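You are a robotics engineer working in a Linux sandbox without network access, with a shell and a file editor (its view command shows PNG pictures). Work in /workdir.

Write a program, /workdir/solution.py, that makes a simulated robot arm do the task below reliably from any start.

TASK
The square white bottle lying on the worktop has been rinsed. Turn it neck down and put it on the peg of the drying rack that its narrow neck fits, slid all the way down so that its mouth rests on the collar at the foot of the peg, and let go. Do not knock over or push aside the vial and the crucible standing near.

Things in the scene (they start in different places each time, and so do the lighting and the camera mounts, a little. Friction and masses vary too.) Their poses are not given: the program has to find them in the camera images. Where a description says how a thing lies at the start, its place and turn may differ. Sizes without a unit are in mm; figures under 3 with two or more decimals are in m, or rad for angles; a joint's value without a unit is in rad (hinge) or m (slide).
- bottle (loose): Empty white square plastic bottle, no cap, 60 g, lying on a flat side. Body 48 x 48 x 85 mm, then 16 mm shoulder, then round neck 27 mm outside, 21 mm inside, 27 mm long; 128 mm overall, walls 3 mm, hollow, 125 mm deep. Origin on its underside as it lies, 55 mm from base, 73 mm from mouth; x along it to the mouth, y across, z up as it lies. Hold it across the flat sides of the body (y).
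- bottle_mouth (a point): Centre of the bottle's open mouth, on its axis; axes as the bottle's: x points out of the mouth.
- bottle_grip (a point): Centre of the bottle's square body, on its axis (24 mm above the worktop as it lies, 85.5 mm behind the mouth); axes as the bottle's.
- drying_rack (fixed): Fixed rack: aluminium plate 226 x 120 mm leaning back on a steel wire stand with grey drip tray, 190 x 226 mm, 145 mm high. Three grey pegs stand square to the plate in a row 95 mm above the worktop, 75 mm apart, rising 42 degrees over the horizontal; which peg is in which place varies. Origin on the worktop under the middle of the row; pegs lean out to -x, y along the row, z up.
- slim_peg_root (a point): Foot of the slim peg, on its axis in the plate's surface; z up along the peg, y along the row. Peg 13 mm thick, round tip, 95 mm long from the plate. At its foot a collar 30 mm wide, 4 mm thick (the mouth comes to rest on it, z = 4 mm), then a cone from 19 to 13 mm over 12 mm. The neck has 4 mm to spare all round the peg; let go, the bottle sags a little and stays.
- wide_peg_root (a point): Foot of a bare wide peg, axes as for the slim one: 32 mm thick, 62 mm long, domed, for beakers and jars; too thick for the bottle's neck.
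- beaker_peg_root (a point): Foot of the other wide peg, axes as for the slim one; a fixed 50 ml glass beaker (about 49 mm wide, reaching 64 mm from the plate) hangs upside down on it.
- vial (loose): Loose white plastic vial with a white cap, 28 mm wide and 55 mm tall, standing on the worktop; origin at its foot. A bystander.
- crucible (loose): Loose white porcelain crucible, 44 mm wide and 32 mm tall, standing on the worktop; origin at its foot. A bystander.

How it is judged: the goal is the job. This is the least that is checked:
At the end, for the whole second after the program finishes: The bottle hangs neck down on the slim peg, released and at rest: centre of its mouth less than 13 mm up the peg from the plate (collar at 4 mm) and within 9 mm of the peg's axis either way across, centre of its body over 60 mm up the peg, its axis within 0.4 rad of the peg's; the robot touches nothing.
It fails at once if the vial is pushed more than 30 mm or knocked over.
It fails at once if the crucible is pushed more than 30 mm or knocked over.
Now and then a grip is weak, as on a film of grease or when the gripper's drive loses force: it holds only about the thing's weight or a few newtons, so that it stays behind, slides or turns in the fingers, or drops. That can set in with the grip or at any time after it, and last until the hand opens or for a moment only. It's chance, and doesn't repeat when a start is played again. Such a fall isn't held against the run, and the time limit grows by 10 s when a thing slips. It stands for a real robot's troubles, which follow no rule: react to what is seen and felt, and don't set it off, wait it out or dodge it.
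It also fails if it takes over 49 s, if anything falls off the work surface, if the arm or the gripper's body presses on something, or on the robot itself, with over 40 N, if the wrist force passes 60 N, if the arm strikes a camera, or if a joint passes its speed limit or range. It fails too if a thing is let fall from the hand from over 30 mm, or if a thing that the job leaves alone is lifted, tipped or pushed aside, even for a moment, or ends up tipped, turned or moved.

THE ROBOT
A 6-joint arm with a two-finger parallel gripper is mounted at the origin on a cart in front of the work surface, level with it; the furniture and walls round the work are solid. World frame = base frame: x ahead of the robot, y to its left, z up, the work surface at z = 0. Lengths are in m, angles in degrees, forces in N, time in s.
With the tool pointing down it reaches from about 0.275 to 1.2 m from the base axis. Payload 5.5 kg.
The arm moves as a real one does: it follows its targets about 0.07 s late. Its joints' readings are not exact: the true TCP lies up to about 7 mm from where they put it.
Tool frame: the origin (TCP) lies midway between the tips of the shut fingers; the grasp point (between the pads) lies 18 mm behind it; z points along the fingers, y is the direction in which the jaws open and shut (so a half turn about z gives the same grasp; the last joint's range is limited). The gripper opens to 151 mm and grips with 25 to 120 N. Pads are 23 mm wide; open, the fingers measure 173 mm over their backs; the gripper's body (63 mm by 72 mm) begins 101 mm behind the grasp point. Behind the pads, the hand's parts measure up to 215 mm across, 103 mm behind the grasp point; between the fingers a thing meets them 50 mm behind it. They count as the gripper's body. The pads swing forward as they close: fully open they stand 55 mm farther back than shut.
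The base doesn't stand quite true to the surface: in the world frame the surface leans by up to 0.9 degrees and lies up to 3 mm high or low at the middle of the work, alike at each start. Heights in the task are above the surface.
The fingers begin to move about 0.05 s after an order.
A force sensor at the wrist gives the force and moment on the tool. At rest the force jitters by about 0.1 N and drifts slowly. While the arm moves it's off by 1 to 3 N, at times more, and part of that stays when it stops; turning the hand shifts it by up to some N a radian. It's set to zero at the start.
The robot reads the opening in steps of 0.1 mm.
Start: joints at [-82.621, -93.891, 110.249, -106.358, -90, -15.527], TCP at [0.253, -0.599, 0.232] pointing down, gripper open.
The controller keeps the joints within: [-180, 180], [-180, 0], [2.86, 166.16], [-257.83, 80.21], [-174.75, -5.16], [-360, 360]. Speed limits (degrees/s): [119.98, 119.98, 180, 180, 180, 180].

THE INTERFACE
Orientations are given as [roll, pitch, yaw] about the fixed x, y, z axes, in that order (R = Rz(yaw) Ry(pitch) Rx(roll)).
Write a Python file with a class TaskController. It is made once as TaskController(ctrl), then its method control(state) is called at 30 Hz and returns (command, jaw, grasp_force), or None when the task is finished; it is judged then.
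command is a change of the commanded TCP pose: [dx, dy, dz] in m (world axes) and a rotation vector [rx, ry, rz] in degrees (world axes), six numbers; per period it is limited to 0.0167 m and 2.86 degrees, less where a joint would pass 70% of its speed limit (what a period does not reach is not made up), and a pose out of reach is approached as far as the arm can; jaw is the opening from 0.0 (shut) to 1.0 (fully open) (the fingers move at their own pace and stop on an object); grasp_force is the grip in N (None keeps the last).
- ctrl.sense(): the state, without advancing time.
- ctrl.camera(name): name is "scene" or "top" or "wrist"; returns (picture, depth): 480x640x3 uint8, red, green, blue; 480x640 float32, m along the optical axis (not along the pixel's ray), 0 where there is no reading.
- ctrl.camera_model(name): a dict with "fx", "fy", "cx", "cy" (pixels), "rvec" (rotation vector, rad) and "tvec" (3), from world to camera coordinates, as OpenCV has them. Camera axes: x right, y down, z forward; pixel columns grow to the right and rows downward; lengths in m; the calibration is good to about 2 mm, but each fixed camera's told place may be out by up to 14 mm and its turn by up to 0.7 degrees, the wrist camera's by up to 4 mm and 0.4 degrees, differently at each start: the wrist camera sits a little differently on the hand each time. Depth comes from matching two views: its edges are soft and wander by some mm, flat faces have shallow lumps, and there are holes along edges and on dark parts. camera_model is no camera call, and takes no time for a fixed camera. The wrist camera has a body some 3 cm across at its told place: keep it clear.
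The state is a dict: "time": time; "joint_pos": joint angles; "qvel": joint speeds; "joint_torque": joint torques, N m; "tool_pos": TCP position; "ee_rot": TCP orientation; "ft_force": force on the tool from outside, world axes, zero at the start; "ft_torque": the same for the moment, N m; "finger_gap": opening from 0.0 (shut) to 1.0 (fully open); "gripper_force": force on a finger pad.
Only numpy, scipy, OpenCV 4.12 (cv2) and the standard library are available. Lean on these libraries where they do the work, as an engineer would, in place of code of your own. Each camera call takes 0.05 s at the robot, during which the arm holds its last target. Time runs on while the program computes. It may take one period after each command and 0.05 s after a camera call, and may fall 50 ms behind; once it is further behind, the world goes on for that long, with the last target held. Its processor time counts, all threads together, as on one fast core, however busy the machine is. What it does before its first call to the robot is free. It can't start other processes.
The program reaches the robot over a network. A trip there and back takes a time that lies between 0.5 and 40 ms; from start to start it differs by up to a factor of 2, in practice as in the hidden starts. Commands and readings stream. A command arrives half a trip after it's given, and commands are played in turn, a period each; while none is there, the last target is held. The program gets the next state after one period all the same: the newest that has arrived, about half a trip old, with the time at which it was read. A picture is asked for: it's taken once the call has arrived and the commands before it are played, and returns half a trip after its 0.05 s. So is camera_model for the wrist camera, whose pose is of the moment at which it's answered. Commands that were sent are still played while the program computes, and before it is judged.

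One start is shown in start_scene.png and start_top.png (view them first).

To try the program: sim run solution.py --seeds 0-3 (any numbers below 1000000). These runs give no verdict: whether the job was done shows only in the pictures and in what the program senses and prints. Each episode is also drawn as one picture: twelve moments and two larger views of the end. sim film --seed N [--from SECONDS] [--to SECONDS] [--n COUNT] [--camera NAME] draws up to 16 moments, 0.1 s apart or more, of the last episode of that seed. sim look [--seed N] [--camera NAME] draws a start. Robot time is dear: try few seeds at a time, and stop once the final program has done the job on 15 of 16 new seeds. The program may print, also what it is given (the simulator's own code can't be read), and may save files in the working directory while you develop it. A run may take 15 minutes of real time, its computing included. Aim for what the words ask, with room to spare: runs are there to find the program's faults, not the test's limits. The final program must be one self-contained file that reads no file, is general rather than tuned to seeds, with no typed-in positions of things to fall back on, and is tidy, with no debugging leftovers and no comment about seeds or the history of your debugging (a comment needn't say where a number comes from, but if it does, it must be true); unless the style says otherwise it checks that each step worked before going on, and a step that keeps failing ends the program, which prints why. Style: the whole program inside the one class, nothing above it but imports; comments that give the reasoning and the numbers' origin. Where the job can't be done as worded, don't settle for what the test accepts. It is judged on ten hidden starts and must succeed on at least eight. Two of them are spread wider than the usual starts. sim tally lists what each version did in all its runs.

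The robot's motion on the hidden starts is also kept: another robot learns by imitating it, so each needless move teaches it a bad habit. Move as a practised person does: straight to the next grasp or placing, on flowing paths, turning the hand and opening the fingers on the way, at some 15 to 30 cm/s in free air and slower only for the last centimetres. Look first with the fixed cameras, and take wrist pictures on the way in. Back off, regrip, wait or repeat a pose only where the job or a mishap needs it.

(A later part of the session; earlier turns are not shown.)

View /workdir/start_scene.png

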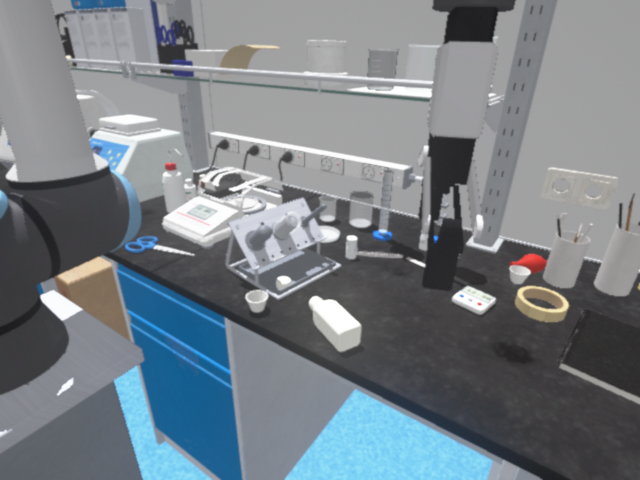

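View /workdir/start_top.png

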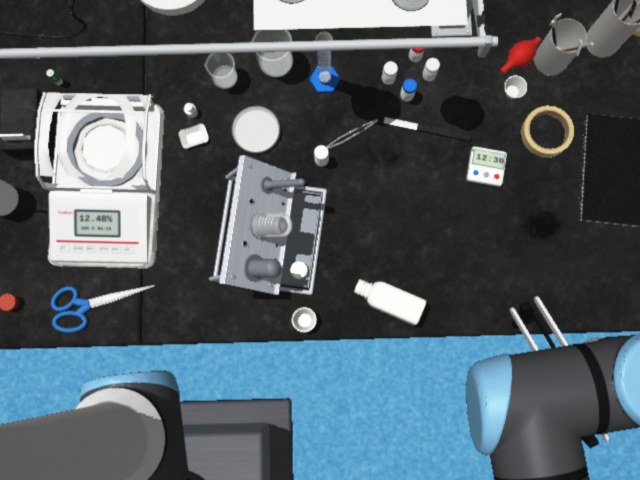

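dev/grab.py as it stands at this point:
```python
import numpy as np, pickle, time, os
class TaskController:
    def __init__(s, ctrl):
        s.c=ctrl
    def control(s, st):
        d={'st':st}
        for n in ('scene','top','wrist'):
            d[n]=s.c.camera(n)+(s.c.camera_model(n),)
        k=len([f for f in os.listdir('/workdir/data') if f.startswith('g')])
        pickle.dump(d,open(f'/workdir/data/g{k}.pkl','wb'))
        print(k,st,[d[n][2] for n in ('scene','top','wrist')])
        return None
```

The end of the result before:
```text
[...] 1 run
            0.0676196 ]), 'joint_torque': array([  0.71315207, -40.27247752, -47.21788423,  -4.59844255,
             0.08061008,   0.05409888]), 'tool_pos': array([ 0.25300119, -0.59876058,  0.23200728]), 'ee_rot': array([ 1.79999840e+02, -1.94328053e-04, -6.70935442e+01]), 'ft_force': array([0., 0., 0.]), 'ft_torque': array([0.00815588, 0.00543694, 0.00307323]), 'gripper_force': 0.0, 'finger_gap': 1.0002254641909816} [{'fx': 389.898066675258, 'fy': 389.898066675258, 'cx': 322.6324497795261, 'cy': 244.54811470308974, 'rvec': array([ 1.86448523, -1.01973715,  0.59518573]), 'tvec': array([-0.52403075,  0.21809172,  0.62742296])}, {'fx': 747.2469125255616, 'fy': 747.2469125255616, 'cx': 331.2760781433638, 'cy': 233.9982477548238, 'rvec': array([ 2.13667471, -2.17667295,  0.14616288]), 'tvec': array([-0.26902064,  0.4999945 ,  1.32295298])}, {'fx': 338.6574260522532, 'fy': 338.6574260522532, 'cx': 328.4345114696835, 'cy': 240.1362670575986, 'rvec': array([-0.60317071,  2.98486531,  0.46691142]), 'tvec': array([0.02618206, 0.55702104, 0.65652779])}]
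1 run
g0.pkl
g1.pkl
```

```bash
cd /workdir; sim run dev/grab.py --seeds 2-11 | grep -c ran; cat > dev/u.py <<'E'
import numpy as np, pickle, cv2
from scipy.spatial.transform import Rotation as Ro
np.set_printoptions(precision=4,suppress=True,linewidth=160)
def load(k): return pickle.load(open(f'/workdir/data/{k}.pkl','rb'))
def pose(m):
    R=Ro.from_rotvec(m['rvec']).as_matrix(); return R.T,-R.T@m['tvec']
def cloud(d,m):
    v,u=np.mgrid[:480,:640]
    R,c=pose(m)
    P=np.dstack([(u-m['cx'])/m['fx']*d,(v-m['cy'])/m['fy']*d,d])
    return P@R.T+c
def col(z,a,b,ok):
    im=cv2.applyColorMap(np.clip((z-a)/(b-a)*255,0,255).astype('u1'),cv2.COLORMAP_TURBO); im[~ok]=0; return im
E
cat > dev/v.py <<'E'
from u import *
d=load('g0')
rows=[]
for n in ('scene','top','wrist'):
    im,de,m=d[n]; P=cloud(de,m); print(n,pose(m))
    rows.append(np.vstack([im[...,::-1],col(P[...,2],-.02,.18 if n!='wrist' else .4,de>0)]))
cv2.imwrite('../m.png',np.hstack(rows))
st=d['st'];Rt=Ro.from_euler('xyz',st['ee_rot'],degrees=True).as_matrix()
R,c=pose(d['wrist'][2]);print(Rt.T@R,Rt.T@(c-st['tool_pos']))
def fk(q):
    T=np.eye(4)
    for t,dd,a,al in zip(np.radians(q),[.1807,0,0,.17415,.11985,.11655],[0,-.6127,-.57155,0,0,0],[np.pi/2,0,0,np.pi/2,-np.pi/2,0]):
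        c,s,ca,sa=np.cos(t),np.sin(t),np.cos(al),np.sin(al)
        T=T@np.array([[c,-s*ca,s*sa,a*c],[s,c*ca,-c*sa,a*s],[0,sa,ca,dd],[0,0,0,1]])
    return T
print(fk(st['joint_pos']),Rt,st['tool_pos'])
E
cd dev; python3 v.py
```

View /workdir/m.png

```text
10
scene (array([[ 0.5317, -0.4275,  0.7311],
       [-0.8461, -0.23  ,  0.4808],
       [-0.0374, -0.8743, -0.484 ]]), array([-0.1073, -0.7069,  0.4924]))
top (array([[-0.003 , -0.9882,  0.1531],
       [-1.    ,  0.0019, -0.0073],
       [ 0.0069, -0.1531, -0.9882]]), array([ 0.3296, -0.2615,  1.3884]))
wrist (array([[-0.9216, -0.3698, -0.1182],
       [-0.3882,  0.8775,  0.2815],
       [-0.0004,  0.3053, -0.9523]]), array([ 0.3077, -0.6634,  0.4551]))
[[-0.0011 -0.9523 -0.3053]
 [ 1.     -0.0009 -0.0007]
 [ 0.0004 -0.3053  0.9523]] [ 0.0809 -0.0252 -0.2231]
[[ 0.9211  0.3892  0.     -0.2532]
 [ 0.3892 -0.9211 -0.      0.5991]
 [ 0.      0.     -1.      0.5145]
 [ 0.      0.      0.      1.    ]] [[ 0.3892 -0.9211 -0.    ]
 [-0.9211 -0.3892  0.    ]
 [-0.      0.     -1.    ]] [ 0.253  -0.5988  0.232 ]
```

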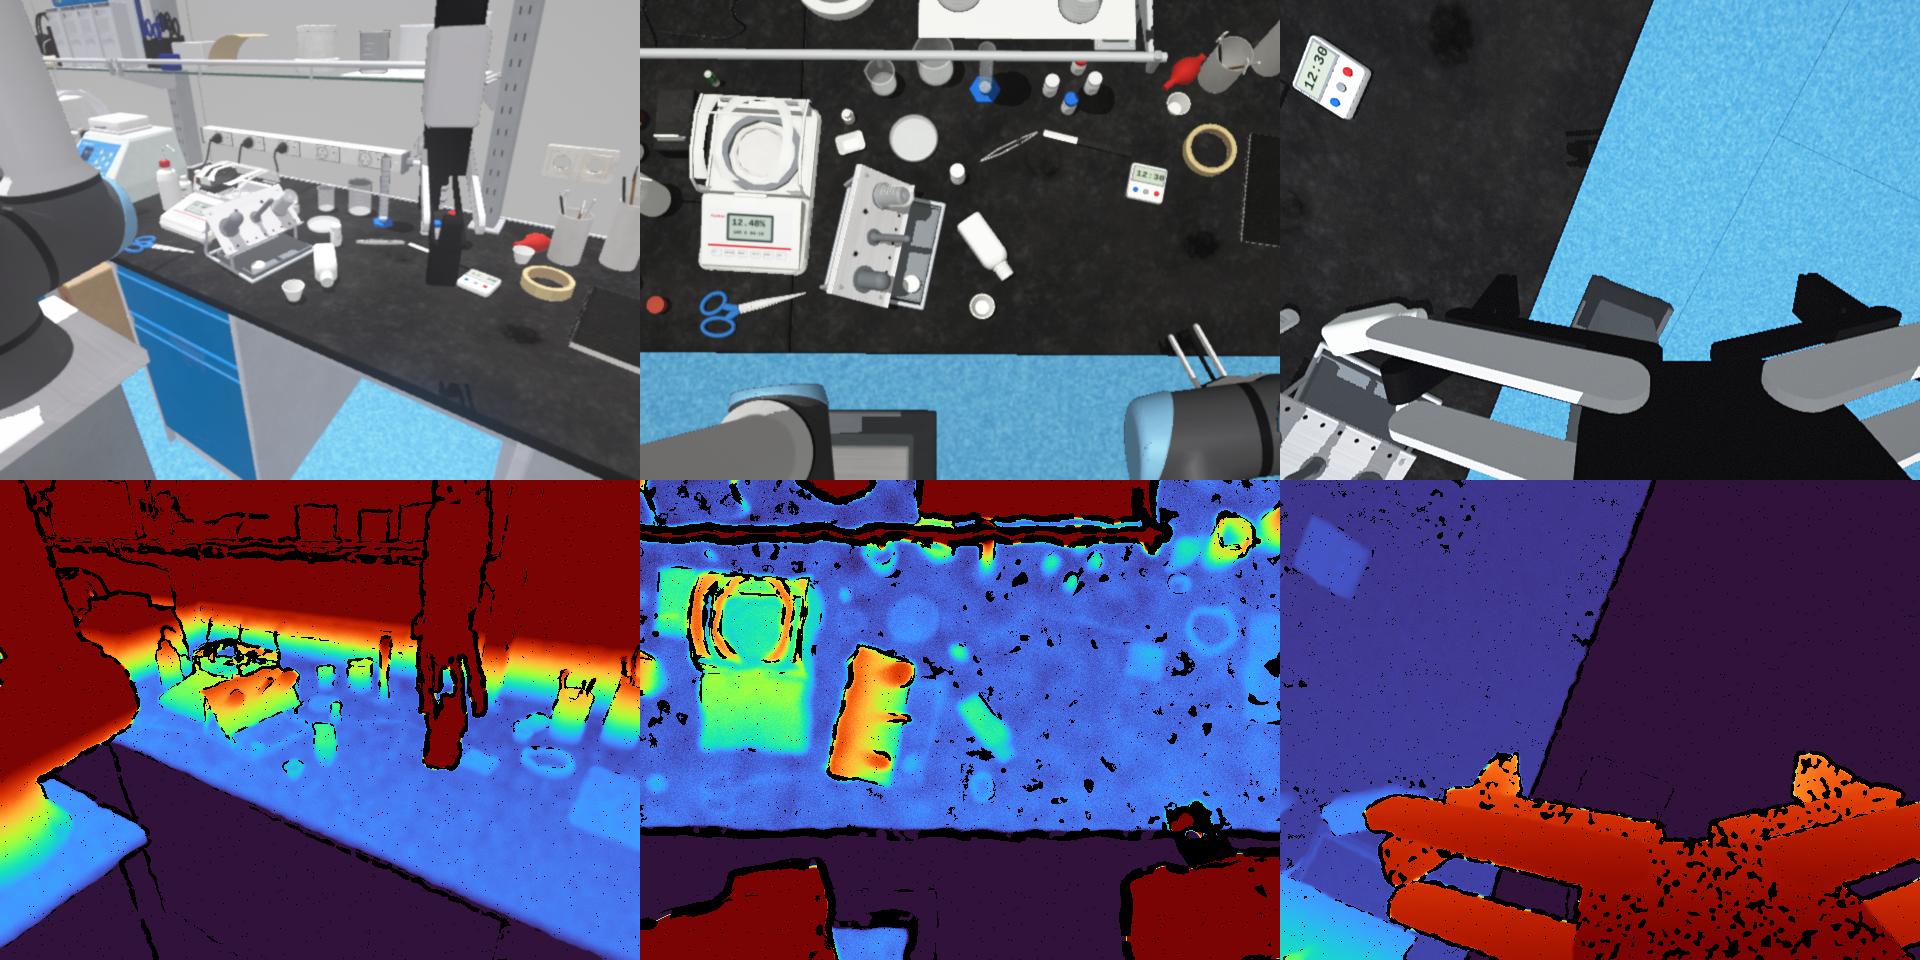

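```bash
cd /workdir/dev; cat > v.py <<'E'
from u import *
d=load('g0')
out=np.zeros((800,1900,3),'u1')
for n in ('scene','top'):
    im,de,m=d[n]; P=cloud(de,m)[de>0]; C=im[de>0][:,::-1]
    s=(P[:,1]>-.6)&(P[:,1]<.3)&(P[:,0]>.2)&(P[:,0]<1.19)&(P[:,2]>-.05)&(P[:,2]<.74)
    out[(750-P[s,2]*1000).astype(int),(P[s,0]*1000-200).astype(int)]=np.clip(C[s].astype(int)+40,0,255)
    s=(P[:,1]>-.6)&(P[:,1]<.29)&(P[:,0]>.35)&(P[:,0]<.7)&(P[:,2]>-.05)&(P[:,2]<.74)
    out[(750-P[s,2]*1000).astype(int),(1300-P[s,1]*1000).astype(int)]=np.clip(C[s].astype(int)+40,0,255)
for k in range(0,1000,100):
    cv2.line(out,(k,0),(k,800),(0,90,0));cv2.putText(out,str(k+200),(k,790),0,.5,(0,255,0))
    cv2.line(out,(1000+k,0),(1000+k,800),(0,90,0));cv2.putText(out,str(300-k),(1000+k,790),0,.5,(0,255,0))
    cv2.line(out,(0,750-k),(1900,750-k),(0,90,0))
cv2.imwrite('../m.png',out)
rows=[]
for k in (0,1,2,8):
    d=load(f'g{k}')
    im,de,m=d['top'];P=cloud(de,m)
    a=np.vstack([im[140:340,150:390,::-1],col(P[...,2],-.01,.17,de>0)[140:340,150:390]])
    im,de,m=d['scene'];P=cloud(de,m)
    b=np.vstack([im[160:360,170:410,::-1],col(P[...,2],-.01,.17,de>0)[160:360,170:410]])
    rows.append(cv2.resize(np.vstack([a,b]),None,fx=2,fy=2,interpolation=cv2.INTER_CUBIC))
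cv2.imwrite('../m2.png',np.hstack(rows))
E
python3 v.py
```

View /workdir/m.png

View /workdir/m2.png

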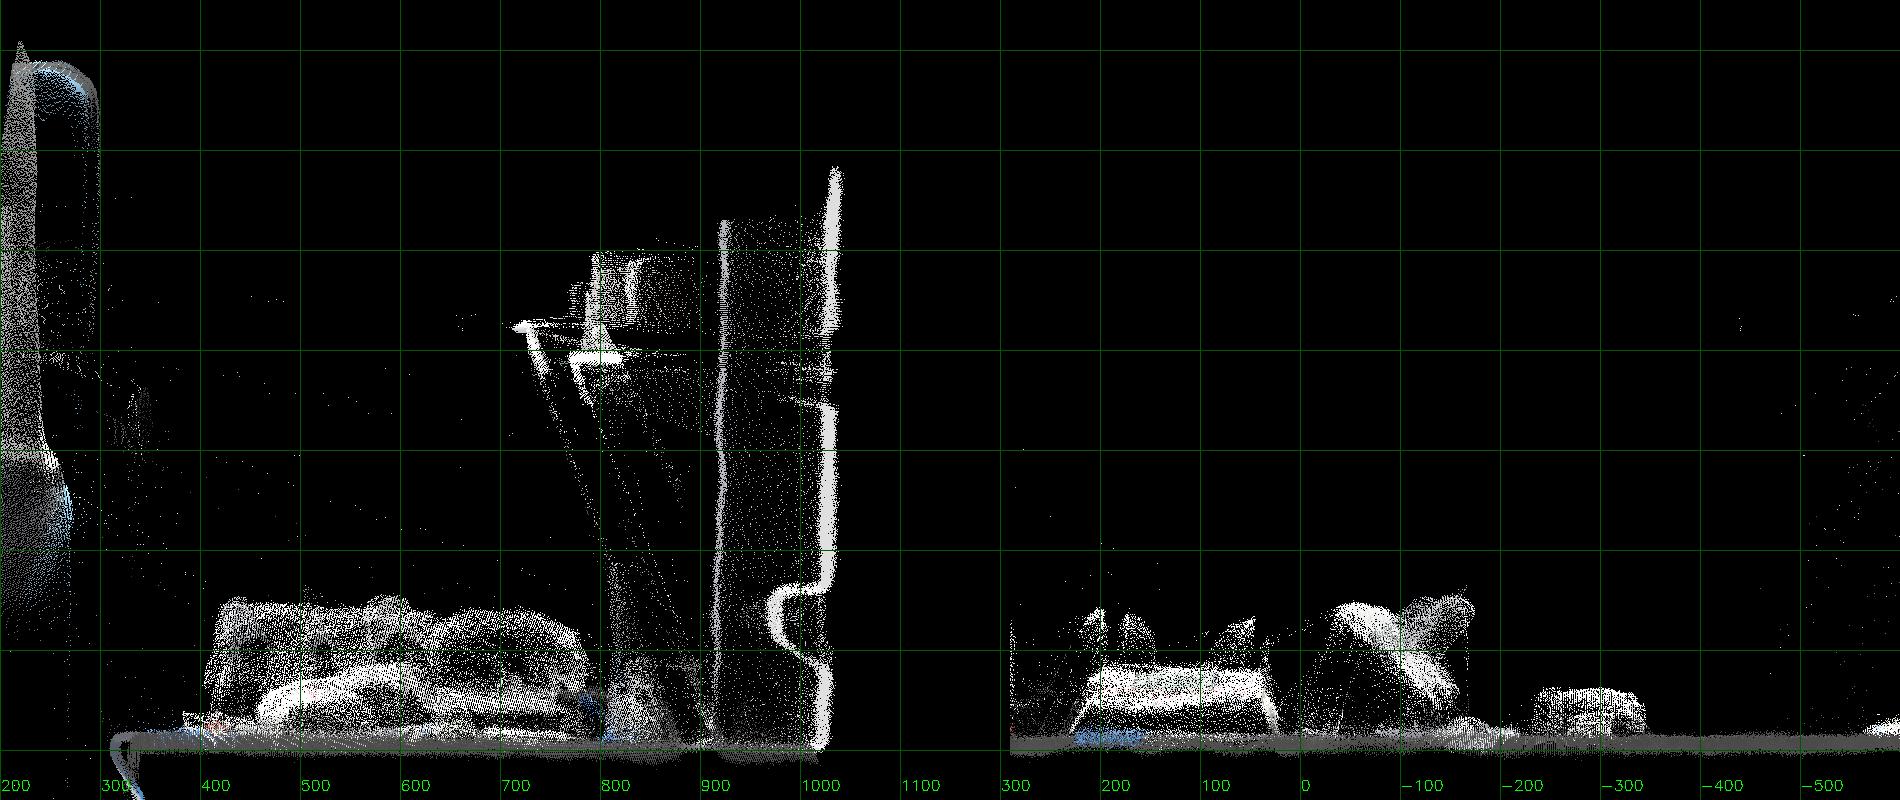

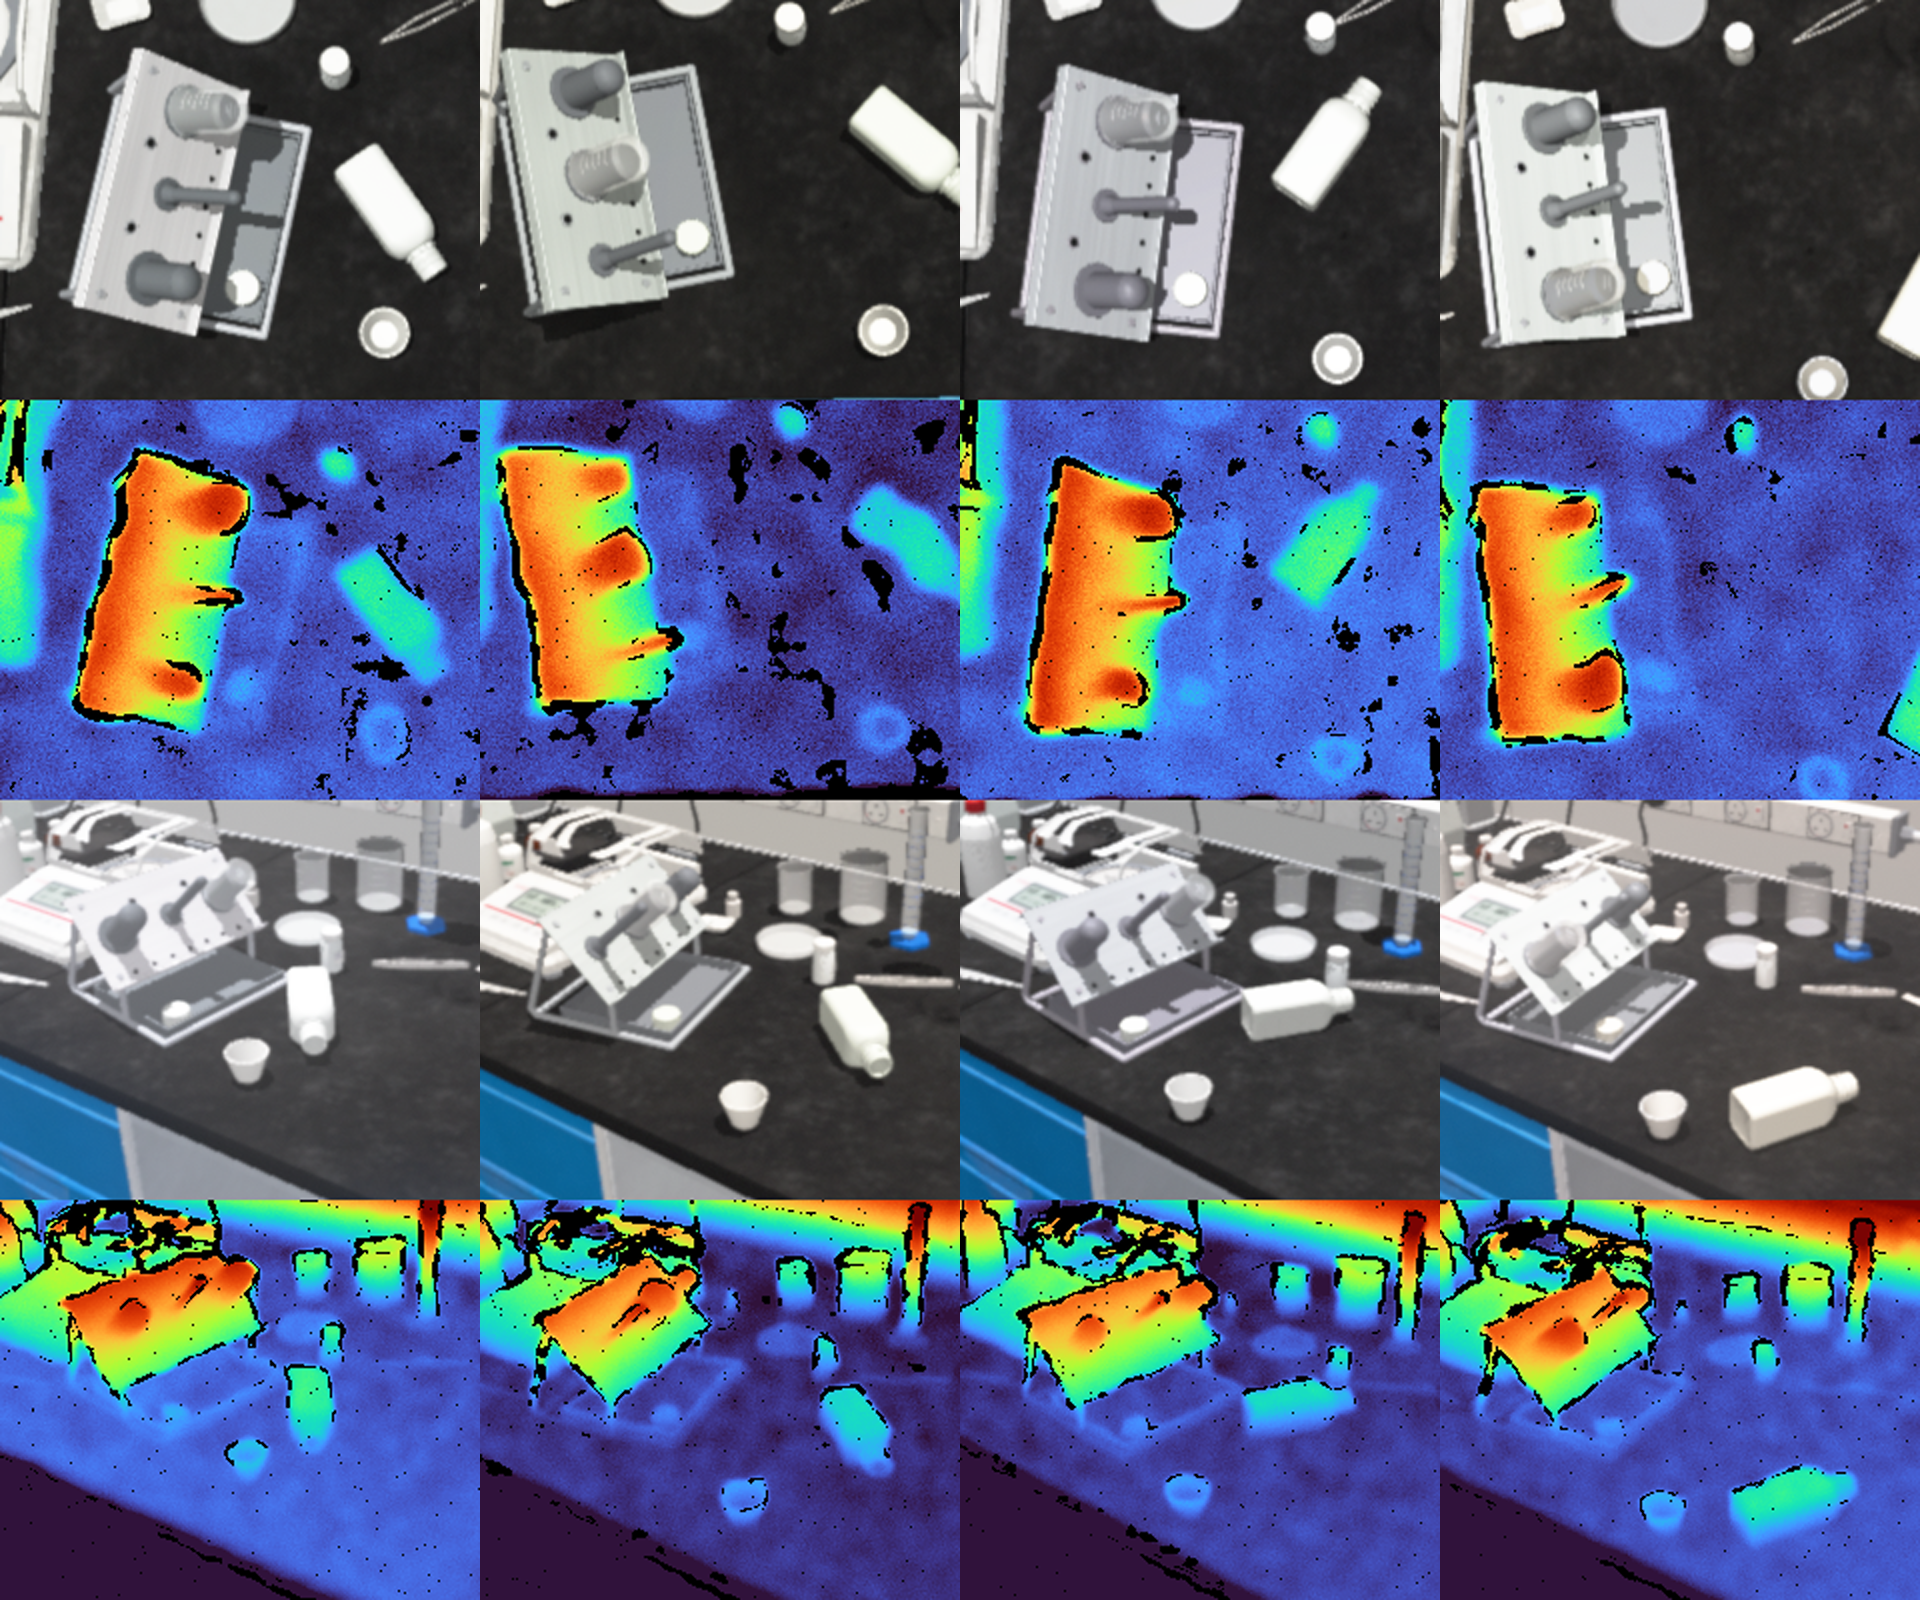

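```bash
cd /workdir/dev; cat > c.py <<'E'
from u import *
import time
cv2.setNumThreads(1)
from scipy.optimize import least_squares
S42,C42=np.sin(np.radians(42)),np.cos(np.radians(42))
def survey(im,de,m):
    P=cloud(de,m).astype('f4'); ok=de>0
    g=im.min(axis=2)
    s=(ok&(im.max(axis=2)<90)&(abs(P[...,2])<.04)&(P[...,0]>.35))[::6,::6]
    Q=P[::6,::6][s].astype(float);A=np.c_[Q[:,:2],np.ones(len(Q))];k=np.ones(len(Q),bool)
    for t in (.012,.007,.005,.005):
        c=np.linalg.lstsq(A[k],Q[k,2],rcond=None)[0];k=abs(A@c-Q[:,2])<t
    P[...,2]-=P[...,0]*c[0]+P[...,1]*c[1]+c[2]
    return P,ok,c
def rack(P,ok):
    w=cv2.blur(ok.astype('f4'),(7,7));B=cv2.blur(P*ok[...,None],(7,7))/np.maximum(w,1e-3)[...,None]
    B=B[::2,::2];Q=P[::2,::2];o=ok[::2,::2]
    n=np.cross(np.gradient(B,axis=0),np.gradient(B,axis=1));n/=np.linalg.norm(n,axis=2,keepdims=True)+1e-12
    s=o&(abs(n[...,2]-S42)<.13)&(Q[...,2]>.055)&(Q[...,2]<.14)
    q,nn=Q[s].astype(float),n[s]
    best=(0,)
    for a in np.radians(np.arange(0,360,4)):
        N=np.array([C42*np.cos(a),C42*np.sin(a),S42]);k=nn@N>.96
        if k.sum()<=best[0]: continue
        d=q[k]@N;h,e=np.histogram(d,np.arange(-1.5,1.5,.004));h=np.convolve(h,[1,1,1],'same')
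        if h.max()>best[0]: best=(h.max(),a,e[h.argmax()]+.002,q[k][abs(d-e[h.argmax()]-.002)<.006])
    _,a,d,q=best
    o0=np.median(q,axis=0);X=P[ok&(P[...,2]>.045)&(P[...,2]<.19)&(abs(P[...,0]-o0[0])<.2)&(abs(P[...,1]-o0[1])<.2)].astype(float)
    for it in range(4):
        N=np.array([C42*np.cos(a),C42*np.sin(a),S42]);Y=np.array([np.sin(a),-np.cos(a),0]);U=np.cross(Y,N)
        L=(X-o0)@np.c_[U,Y,N]
        k=(abs(L[:,2])<.006)&(abs(L[:,1])<(.15 if it<2 else .125))&(X[:,2]>.06)&(X[:,2]<.135)
        sl,off=np.polyfit(L[k,1],L[k,2],1)
        lo,hi=np.percentile(L[k,1],[1,99])
        o0=o0+N*(off+sl*(lo+hi)/2)+Y*(lo+hi)/2; a+=sl/C42
        o0+=U*(.095-o0[2])/U[2]
    out=[]
    for y in (-.075,0,.075):
        k=(abs(L[:,1]-y)<.035)&(abs(L[:,0])<.035)&(L[:,2]>.02)&(L[:,2]<.1)
        out.append((k.sum(),round(np.median(L[k,1])*1e3-y*1e3,1),round(L[k,1].std()*1e3,1)))
    return best[0],np.degrees(a),o0,hi-lo,out
if __name__=='__main__':
  for k in range(12):
    d=load(f'g{k}');t=time.process_time()
    P,ok,c=survey(*d['top']);t1=time.process_time()
    print(k,c,rack(P,ok),round(t1-t,3),round(time.process_time()-t1,3))
    s=ok&(P[...,2]>.33)&(P[...,0]>.55);print('   shelf',np.percentile(P[s][:,0],[1,5]))
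    P,ok,c=survey(*d['scene']);P[(P[...,0]>.7)|(P[...,0]<.3)]=0
    im=d['top'][0]
E
python3 c.py
```

```text
0 [-0.0146 -0.004   0.0122] (np.int64(531), np.float64(257.302325240223), array([ 0.5233, -0.0979,  0.095 ]), np.float64(0.21096281794224347), [(np.int64(650), np.float64(-3.2), np.float64(11.9)), (np.int64(145), np.float64(-6.6), np.float64(4.7)), (np.int64(351), np.float64(-1.4), np.float64(6.8))]) 0.207 0.053
   shelf [0.7289 0.7321]
1 [-0.0147  0.003   0.0087] (np.int64(469), np.float64(281.0251188135637), array([ 0.504 , -0.0549,  0.095 ]), np.float64(0.21287577867090487), [(np.int64(435), np.float64(3.8), np.float64(9.4)), (np.int64(693), np.float64(3.3), np.float64(11.1)), (np.int64(211), np.float64(1.4), np.float64(4.4))]) 0.072 0.051
   shelf [0.7054 0.7101]
2 [-0.0146 -0.0135  0.0156] (np.int64(458), np.float64(262.52187518323143), array([ 0.4945, -0.1004,  0.095 ]), np.float64(0.21058029162175124), [(np.int64(506), np.float64(-1.1), np.float64(9.6)), (np.int64(222), np.float64(-1.5), np.float64(4.8)), (np.int64(310), np.float64(-3.6), np.float64(7.8))]) 0.065 0.045
   shelf [0.7198 0.7226]
3 [-0.0077 -0.0005  0.0154] (np.int64(496), np.float64(260.32479128658133), array([ 0.5412, -0.0994,  0.095 ]), np.float64(0.2080645549158105), [(np.int64(333), np.float64(4.4), np.float64(8.5)), (np.int64(226), np.float64(-4.8), np.float64(5.1)), (np.int64(699), np.float64(-2.7), np.float64(11.3))]) 0.078 0.058
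   shelf [0.7287 0.7321]
4 [-0.0145 -0.0055  0.0108] (np.int64(516), np.float64(264.9684502499387), array([ 0.5248, -0.0792,  0.095 ]), np.float64(0.20960017925473357), [(np.int64(605), np.float64(-0.2), np.float64(9.8)), (np.int64(192), np.float64(-6.1), np.float64(5.5)), (np.int64(303), np.float64(0.2), np.float64(7.5))]) 0.063 0.048
   shelf [0.7169 0.7219]
5 [-0.0164 -0.0046  0.0002] (np.int64(447), np.float64(259.52137413888283), array([ 0.4931, -0.1388,  0.095 ]), np.float64(0.21175492081216235), [(np.int64(367), np.float64(-0.1), np.float64(8.7)), (np.int64(673), np.float64(-1.9), np.float64(11.7)), (np.int64(217), np.float64(-4.2), np.float64(3.8))]) 0.066 0.047
   shelf [0.7096 0.7144]
6 [-0.0086 -0.0123  0.0099] (np.int64(441), np.float64(266.69965186398497), array([ 0.5415, -0.1309,  0.095 ]), np.float64(0.21600804787250077), [(np.int64(326), np.float64(-1.0), np.float64(6.9)), (np.int64(148), np.float64(-3.8), np.float64(3.0)), (np.int64(716), np.float64(-2.0), np.float64(12.7))]) 0.062 0.041
   shelf [0.7167 0.7191]
7 [-0.0015 -0.0042  0.0023] (np.int64(499), np.float64(263.7698596038683), array([ 0.509 , -0.1413,  0.095 ]), np.float64(0.20868819554394438), [(np.int64(389), np.float64(3.7), np.float64(9.6)), (np.int64(156), np.float64(-5.1), np.float64(4.3)), (np.int64(643), np.float64(-1.7), np.float64(11.0))]) 0.053 0.032
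   shelf [0.7178 0.7198]
8 [-0.0147 -0.0059  0.0114] (np.int64(512), np.float64(276.27944942550084), array([ 0.5051, -0.0779,  0.095 ]), np.float64(0.2137996941239338), [(np.int64(342), np.float64(1.8), np.float64(7.8)), (np.int64(206), np.float64(-6.0), np.float64(5.1)), (np.int64(694), np.float64(1.2), np.float64(11.8))]) 0.073 0.052
   shelf [0.7222 0.7254]
9 [-0.0095 -0.0068  0.0119] (np.int64(448), np.float64(276.78734733745574), array([ 0.5427, -0.1008,  0.095 ]), np.float64(0.20958052344773215), [(np.int64(655), np.float64(4.7), np.float64(12.0)), (np.int64(367), np.float64(-0.0), np.float64(8.7)), (np.int64(169), np.float64(0.9), np.float64(3.4))]) 0.065 0.049
   shelf [0.7294 0.7352]
10 [-0.0132  0.0043  0.007 ] (np.int64(425), np.float64(260.71002336503255), array([ 0.5491, -0.1172,  0.095 ]), np.float64(0.211358637481588), [(np.int64(391), np.float64(-0.1), np.float64(8.7)), (np.int64(120), np.float64(-3.8), np.float64(3.0)), (np.int64(714), np.float64(-0.4), np.float64(11.2))]) 0.058 0.043
   shelf [0.7197 0.7235]
11 [-0.0191 -0.0065  0.0091] (np.int64(460), np.float64(259.97629276182585), array([ 0.4413, -0.2123,  0.095 ]), np.float64(0.20728419553149563), [(np.int64(168), np.float64(-2.7), np.float64(5.2)), (np.int64(724), np.float64(2.2), np.float64(11.7)), (np.int64(447), np.float64(-2.3), np.float64(8.5))]) 0.06 0.047
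   shelf [0.7053 0.7091]
```

```bash
cd /workdir/dev; cat > b.py <<'E'
from c import *
def templates():
    T=[]
    for a in range(0,360,10):
        r=np.radians(a);i,j=np.mgrid[-22:23,-22:23]*.004
        x=i*np.cos(r)+j*np.sin(r);y=-i*np.sin(r)+j*np.cos(r)
        half=np.interp(x,[.030,.046],[.024,.0135])
        d=np.maximum(abs(y)-half,np.maximum(-.055-x,x-.073))
        t=(d<0)*1.-((d>.002)&(d<.014))*1.
        T.append((r,(t/(d<0).sum()).astype('f4')))
    return T
T=templates()
def bottle(im,P,ok):
    s=ok&(im.min(axis=2)>150)&(P[...,2]>.015)&(P[...,2]<.085)
    q=P[s];ij=np.round((q[:,:2]-[.25,-.8])/.004).astype(int);k=(ij>=0).all(1)&(ij<[140,260]).all(1)
    M=np.zeros((140,260),'f4');M[ij[k,0],ij[k,1]]=1
    best=[]
    for r,t in T:
        _,v,_,l=cv2.minMaxLoc(cv2.filter2D(M,-1,t,borderType=cv2.BORDER_CONSTANT))
        best.append((round(v,2),round(np.degrees(r)),.25+l[1]*.004,-.8+l[0]*.004))
    b=max(best);o=max(x for x in best if abs((x[1]-b[1]+180)%360-180)>90)
    return b,o,M
if __name__=='__main__':
  ms=[]
  for k in range(12):
    d=load(f'g{k}');P,ok,c=survey(*d['top']);t=time.process_time()
    b,o,M=bottle(d['top'][0],P,ok);print(k,np.array(b),np.array(o),time.process_time()-t);ms.append(M[::-1,::-1]*255)
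  cv2.imwrite('../m.png',cv2.resize(np.vstack([np.hstack(ms[i:i+3]) for i in range(0,12,3)]),None,fx=2,fy=2))
E
python3 b.py
```

View /workdir/m.png

```text
0 [  0.89  220.      0.522  -0.296] [ 0.77  40.     0.51  -0.304] 0.7785763820000002
1 [  0.93  230.      0.538  -0.34 ] [ 0.77  60.     0.526 -0.352] 0.8534643050000001
2 [  0.92  320.      0.558  -0.292] [  0.77  150.      0.566  -0.3  ] 0.6825912440000002
3 [ 0.93  50.     0.622 -0.352] [  0.78 240.     0.63  -0.34] 0.7437898699999996
4 [ 0.9   30.     0.486 -0.432] [  0.76  210.      0.502  -0.424] 0.7621486470000001
5 [  0.93  100.      0.542  -0.36 ] [  0.78  290.      0.538  -0.344] 0.7390317910000004
6 [  0.94  270.      0.478  -0.332] [  0.77  100.      0.478  -0.348] 0.7383838010000003
7 [  0.92  270.      0.49   -0.408] [  0.76  100.      0.49   -0.424] 0.7785995029999997
8 [  0.95  330.      0.43   -0.412] [  0.78  160.      0.446  -0.42 ] 0.7127168489999995
9 [  0.95  240.      0.442  -0.304] [ 0.77  60.     0.446 -0.296] 0.7308282100000003
10 [  0.95  340.      0.414  -0.416] [  0.76  160.      0.402  -0.412] 0.7487936590000004
11 [  0.93  120.      0.514  -0.456] [  0.77  300.      0.522  -0.468] 0.7174721569999996
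[ WARN:0@11.194] global loadsave.cpp:1063 imwrite_ Unsupported depth image for selected encoder is fallbacked to CV_8U.
```

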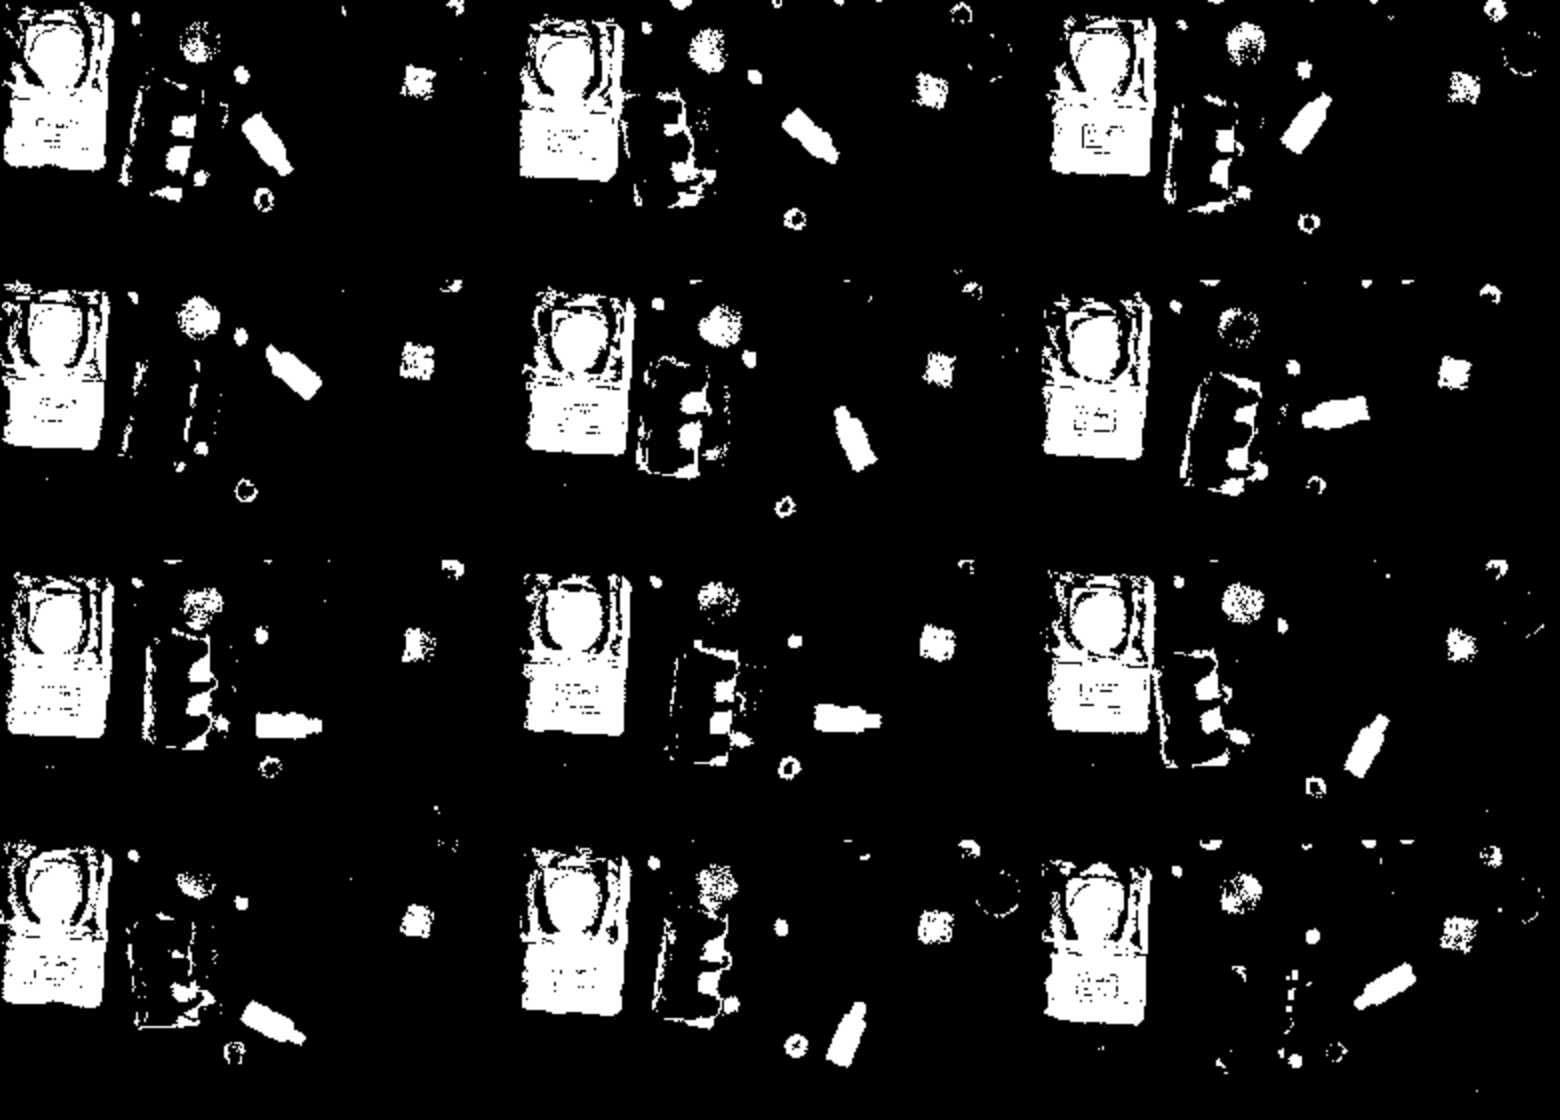

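```bash
cd /workdir/dev; cat > p1.py <<'E'
import sys; sys.path.insert(0,'/workdir/dev')
from b import *
import os
class TaskController:
    def __init__(s, ctrl):
        s.c=ctrl; s.g=s.run(); s.strokes=[]; s.jaw=1.; s.log=[]; s.pics={}
    def R(s,p): return Ro.from_euler('xyz',[np.pi+p[5],p[4],p[3]])
    def tcp(s,p): return p[:3]+s.R(p).apply([0,0,.018])
    def control(s, st):
        s.st=st; s.log.append(st)
        try: next(s.g)
        except StopIteration:
            k=len([f for f in os.listdir('/workdir/data') if f.startswith('p')])
            pickle.dump((s.log,s.pics),open(f'/workdir/data/p{k}.pkl','wb'));return None
        new=s.p.copy()
        for k in s.strokes:
            if k: new+=k.pop(0)
        cmd=np.r_[s.tcp(new)-s.tcp(s.p),(s.R(new)*s.R(s.p).inv()).as_rotvec(degrees=True)]
        s.p=new
        return cmd,s.jaw,40.
    def go(s,goal,v=.25,ramp=.4):
        d=goal-s.goal;s.goal=goal.copy()
        T=max(np.linalg.norm(d[:3])/v,np.linalg.norm(d[3:])/1.3,ramp)
        w=np.convolve(np.ones(int(np.ceil(T*30))),np.hanning(int(ramp*30)+2)[1:-1]);w/=w.sum()
        k=list(np.outer(w,d));s.strokes.append(k);return k
    def wait(s,k,left=0):
        while len(k)>left: yield
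    def hold(s,n):
        for _ in range(n): yield
    def pic(s,name,cam='wrist'):
        a=s.c.sense();r=s.c.camera(cam);b=s.c.sense();m=s.c.camera_model(cam);c=s.c.sense()
        s.pics[name]=(r[0],r[1],m,a,b,c,s.p.copy());print(name,s.st['time'],a['time'],b['time'],c['time'],b['tool_pos']-s.tcp(s.p),b['finger_gap'],b['gripper_force'],b['ft_force'])
    def run(s):
        st=s.st
        s.p=np.r_[st['tool_pos']+[0,0,.018],np.radians(st['ee_rot'][2]),0,0];s.goal=s.p.copy()
        im,de=s.c.camera('top');P,ok,c=survey(im,de,s.c.camera_model('top'))
        _,a,o,_,out=rack(P,ok);a=np.radians(a);i=int(np.argmin([x[0] for x in out]))
        N=np.array([C42*np.cos(a),C42*np.sin(a),S42]);Y=np.array([np.sin(a),-np.cos(a),0])
        root=o+Y*(i-1)*.075
        b,_,_=bottle(im,P,ok);h=np.radians(b[1]);h=s.p[3]+(h-s.p[3]+np.pi)%(2*np.pi)-np.pi
        al=np.radians(20)
        g=np.array([b[2],b[3],.028,h,-al,0]);up=np.r_[-s.R(g).apply([0,0,1]),0,0,0]
        s.jaw=.62
        k=s.go(g+up*.12);yield from s.wait(k,9);s.pic('mv1');yield from s.wait(k);yield from s.hold(10);s.pic('pre');s.pic('pres','scene')
        im,de,m=s.pics['pre'][:3];P=cloud(de,m)
        q=P[(de>0)&(im.min(2)>130)&(P[...,2]<.07)&(P[...,2]>.02)]
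        L=(q-g[:3])@Ro.from_euler('z',h).as_matrix();L=L[(abs(L[:,1])<.04)&(L[:,0]>-.03)&(L[:,0]<.02)]
        dy=np.mean(np.percentile(L[:,1],[2,98]));dz=np.percentile(L[:,2],70)-.02;print(dy,dz)
        g[:3]+=[-np.sin(h)*dy,np.cos(h)*dy,dz]
        k=s.go(g,.1);yield from s.wait(k,24);s.pic('mv2');yield from s.wait(k);yield from s.hold(5);s.pic('at')
        s.jaw=0;yield from s.hold(30);s.pic('grip')
        k=s.go(g+[0,0,.15,0,0,0]);yield from s.wait(k,14);s.pic('lift')
        h2=h+(a+np.pi-h+np.pi)%(2*np.pi)-np.pi
        pre=np.r_[root+N*(.095+.073+.03),h2,np.radians(42)-al,0]
        k=s.go(pre+[0,0,.02,0,0,0]);yield from s.wait(k,9);s.pic('mv3');yield from s.wait(k)
        yield from s.wait(s.go(pre));yield from s.hold(10);s.pic('peg');s.pic('pegs','scene');s.pic('pegt','top')
        s.pics['root']=(root,N)
E
cd ..; sim run dev/p1.py --seeds 1; sim run dev/p1.py --seeds 4; ls pics data
```

```text
seed 1: ran (11.41 s, 0.39 s of it while the program computed)
  peaks (forces smoothed over 0.04 s; joint_speed as a share of its limit): {'wrist_N': 9.07, 'joint_speed': 0.52}
  printed:
    mv1 2.15 2.15 2.2083 2.2083 [-0.0024 -0.0022  0.0008] 0.6204509283819629 0.0 [ 2.1737  6.013  -1.0436]
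    pre 2.8417 2.8417 2.8917 2.9 [-0.  0. -0.] 0.6204509283819629 0.0 [-4.4679  0.7235  1.5567]
    pres 2.8417 2.9 2.95 2.95 [-0.  0. -0.] 0.6204509283819629 0.0 [-4.3418  0.9044  1.2563]
    0.01634594480339692 -0.0005465131158109669
    mv2 3.8 3.8 3.85 3.8583 [0.0001 0.0007 0.0017] 0.6204509283819629 0.0 [-4.2309  0.0889 -1.4801]
    at 4.825 4.825 4.875 4.875 [ 0. -0. -0.] 0.6204509283819629 0.0 [-4.2824  1.1072  1.8013]
    grip 5.875 5.875 5.9333 5.9333 [ 0.0003 -0.0003  0.0004] 0.31205570291777185 41.62082982080879 [-3.6623  0.8723  5.5987]
    lift 6.4333 6.4333 6.4833 6.4833 [ 0.0002 -0.0002 -0.0047] 0.31205570291777185 41.158941351405446 [-4.4039  0.902   7.1075]
    mv3 8.4167 8.4167 8.475 8.475 [ 0.0006 -0.0008 -0.0007] 0.31205570291777185 41.07513964176178 [-6.0078 13.7193 -3.    ]
    peg 9.875 9.875 9.925 9.9333 [-0.      0.     -0.0001] 0.31205570291777185 41.06577694416046 [-5.2908 10.0714 -2.4966]
    pegs 9.875 9.9333 9.9833 9.9833 [-0.      0.     -0.0001] 0.31205570291777185 41.06588065624237 [-5.1768 10.2386 -2.5435]
    pegt 9.875 9.9833 10.0333 10.0333 [-0.      0.0001 -0.0001] 0.31205570291777185 41.06551945209503 [-5.1706 10.0589 -2.6209]
seed 1 drawn, picture: /workdir/pics/film_13_1.png
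1 run
seed 4: ran (11.12 s, 0.56 s of it while the program computed)
  peaks (forces smoothed over 0.04 s; joint_speed as a share of its limit): {'wrist_N': 9.33, 'joint_speed': 0.44}
  printed:
    mv1 2.8917 2.8917 2.95 2.9583 [-0.0023 -0.0018  0.0009] 0.6204509283819629 0.0 [12.602   5.6069 -1.2395]
    pre 3.5917 3.5917 3.65 3.6583 [ 0. -0.  0.] 0.6204509283819629 0.0 [6.8933 2.7727 0.165 ]
    pres 3.5917 3.6583 3.7083 3.7083 [0. 0. 0.] 0.6204509283819629 0.0 [7.0409 3.0564 0.4617]
    -0.007665191468460071 -0.004246096735186458
    mv2 4.6 4.6 4.6667 4.6667 [-0.0001 -0.0004  0.0013] 0.6204509283819629 0.0 [ 7.0646  4.0476 -2.7868]
    at 5.6333 5.6333 5.7 5.7 [-0.  0. -0.] 0.6204509283819629 0.0 [6.853  2.8582 0.3483]
    grip 6.7 6.7 6.7667 6.7667 [ 0.0003 -0.0003  0.0003] 0.31297082228116707 41.332553029060364 [7.2949 2.0185 4.5906]
    lift 7.2667 7.2667 7.3333 7.3333 [ 0.0003 -0.0004 -0.0034] 0.31297082228116707 40.97423851490021 [7.9811 3.2263 7.3174]
    mv3 8.2 8.2 8.2583 8.2583 [ 0.0037 -0.0016 -0.0018] 0.31297082228116707 40.97742140293121 [ 3.3582 12.4143  1.6439]
    peg 9.6583 9.6583 9.7167 9.7167 [-0.      0.     -0.0001] 0.31297082228116707 40.99650263786316 [ 6.8351  2.8441 -0.8288]
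    pegs 9.6583 9.7167 9.775 9.775 [-0.      0.     -0.0001] 0.31297082228116707 40.99656522274017 [ 6.9849  2.6925 -0.8521]
    pegt 9.6583 9.775 9.825 9.825 [-0.      0.     -0.0001] 0.31297082228116707 40.99669396877289 [ 7.0442  2.6384 -0.7517]
seed 4 drawn, picture: /workdir/pics/film_14_4.png
1 run
data:
g0.pkl
g1.pkl
g10.pkl
g11.pkl
g2.pkl
g3.pkl
g4.pkl
g5.pkl
g6.pkl
g7.pkl
g8.pkl
g9.pkl
p0.pkl
p1.pkl

pics:
film_13_1.png
film_14_4.png
look_1.png
look_10.png
look_2.png
look_3.png
look_4.png
look_5.png
look_6.png
look_7.png
look_8.png
look_9.png
```

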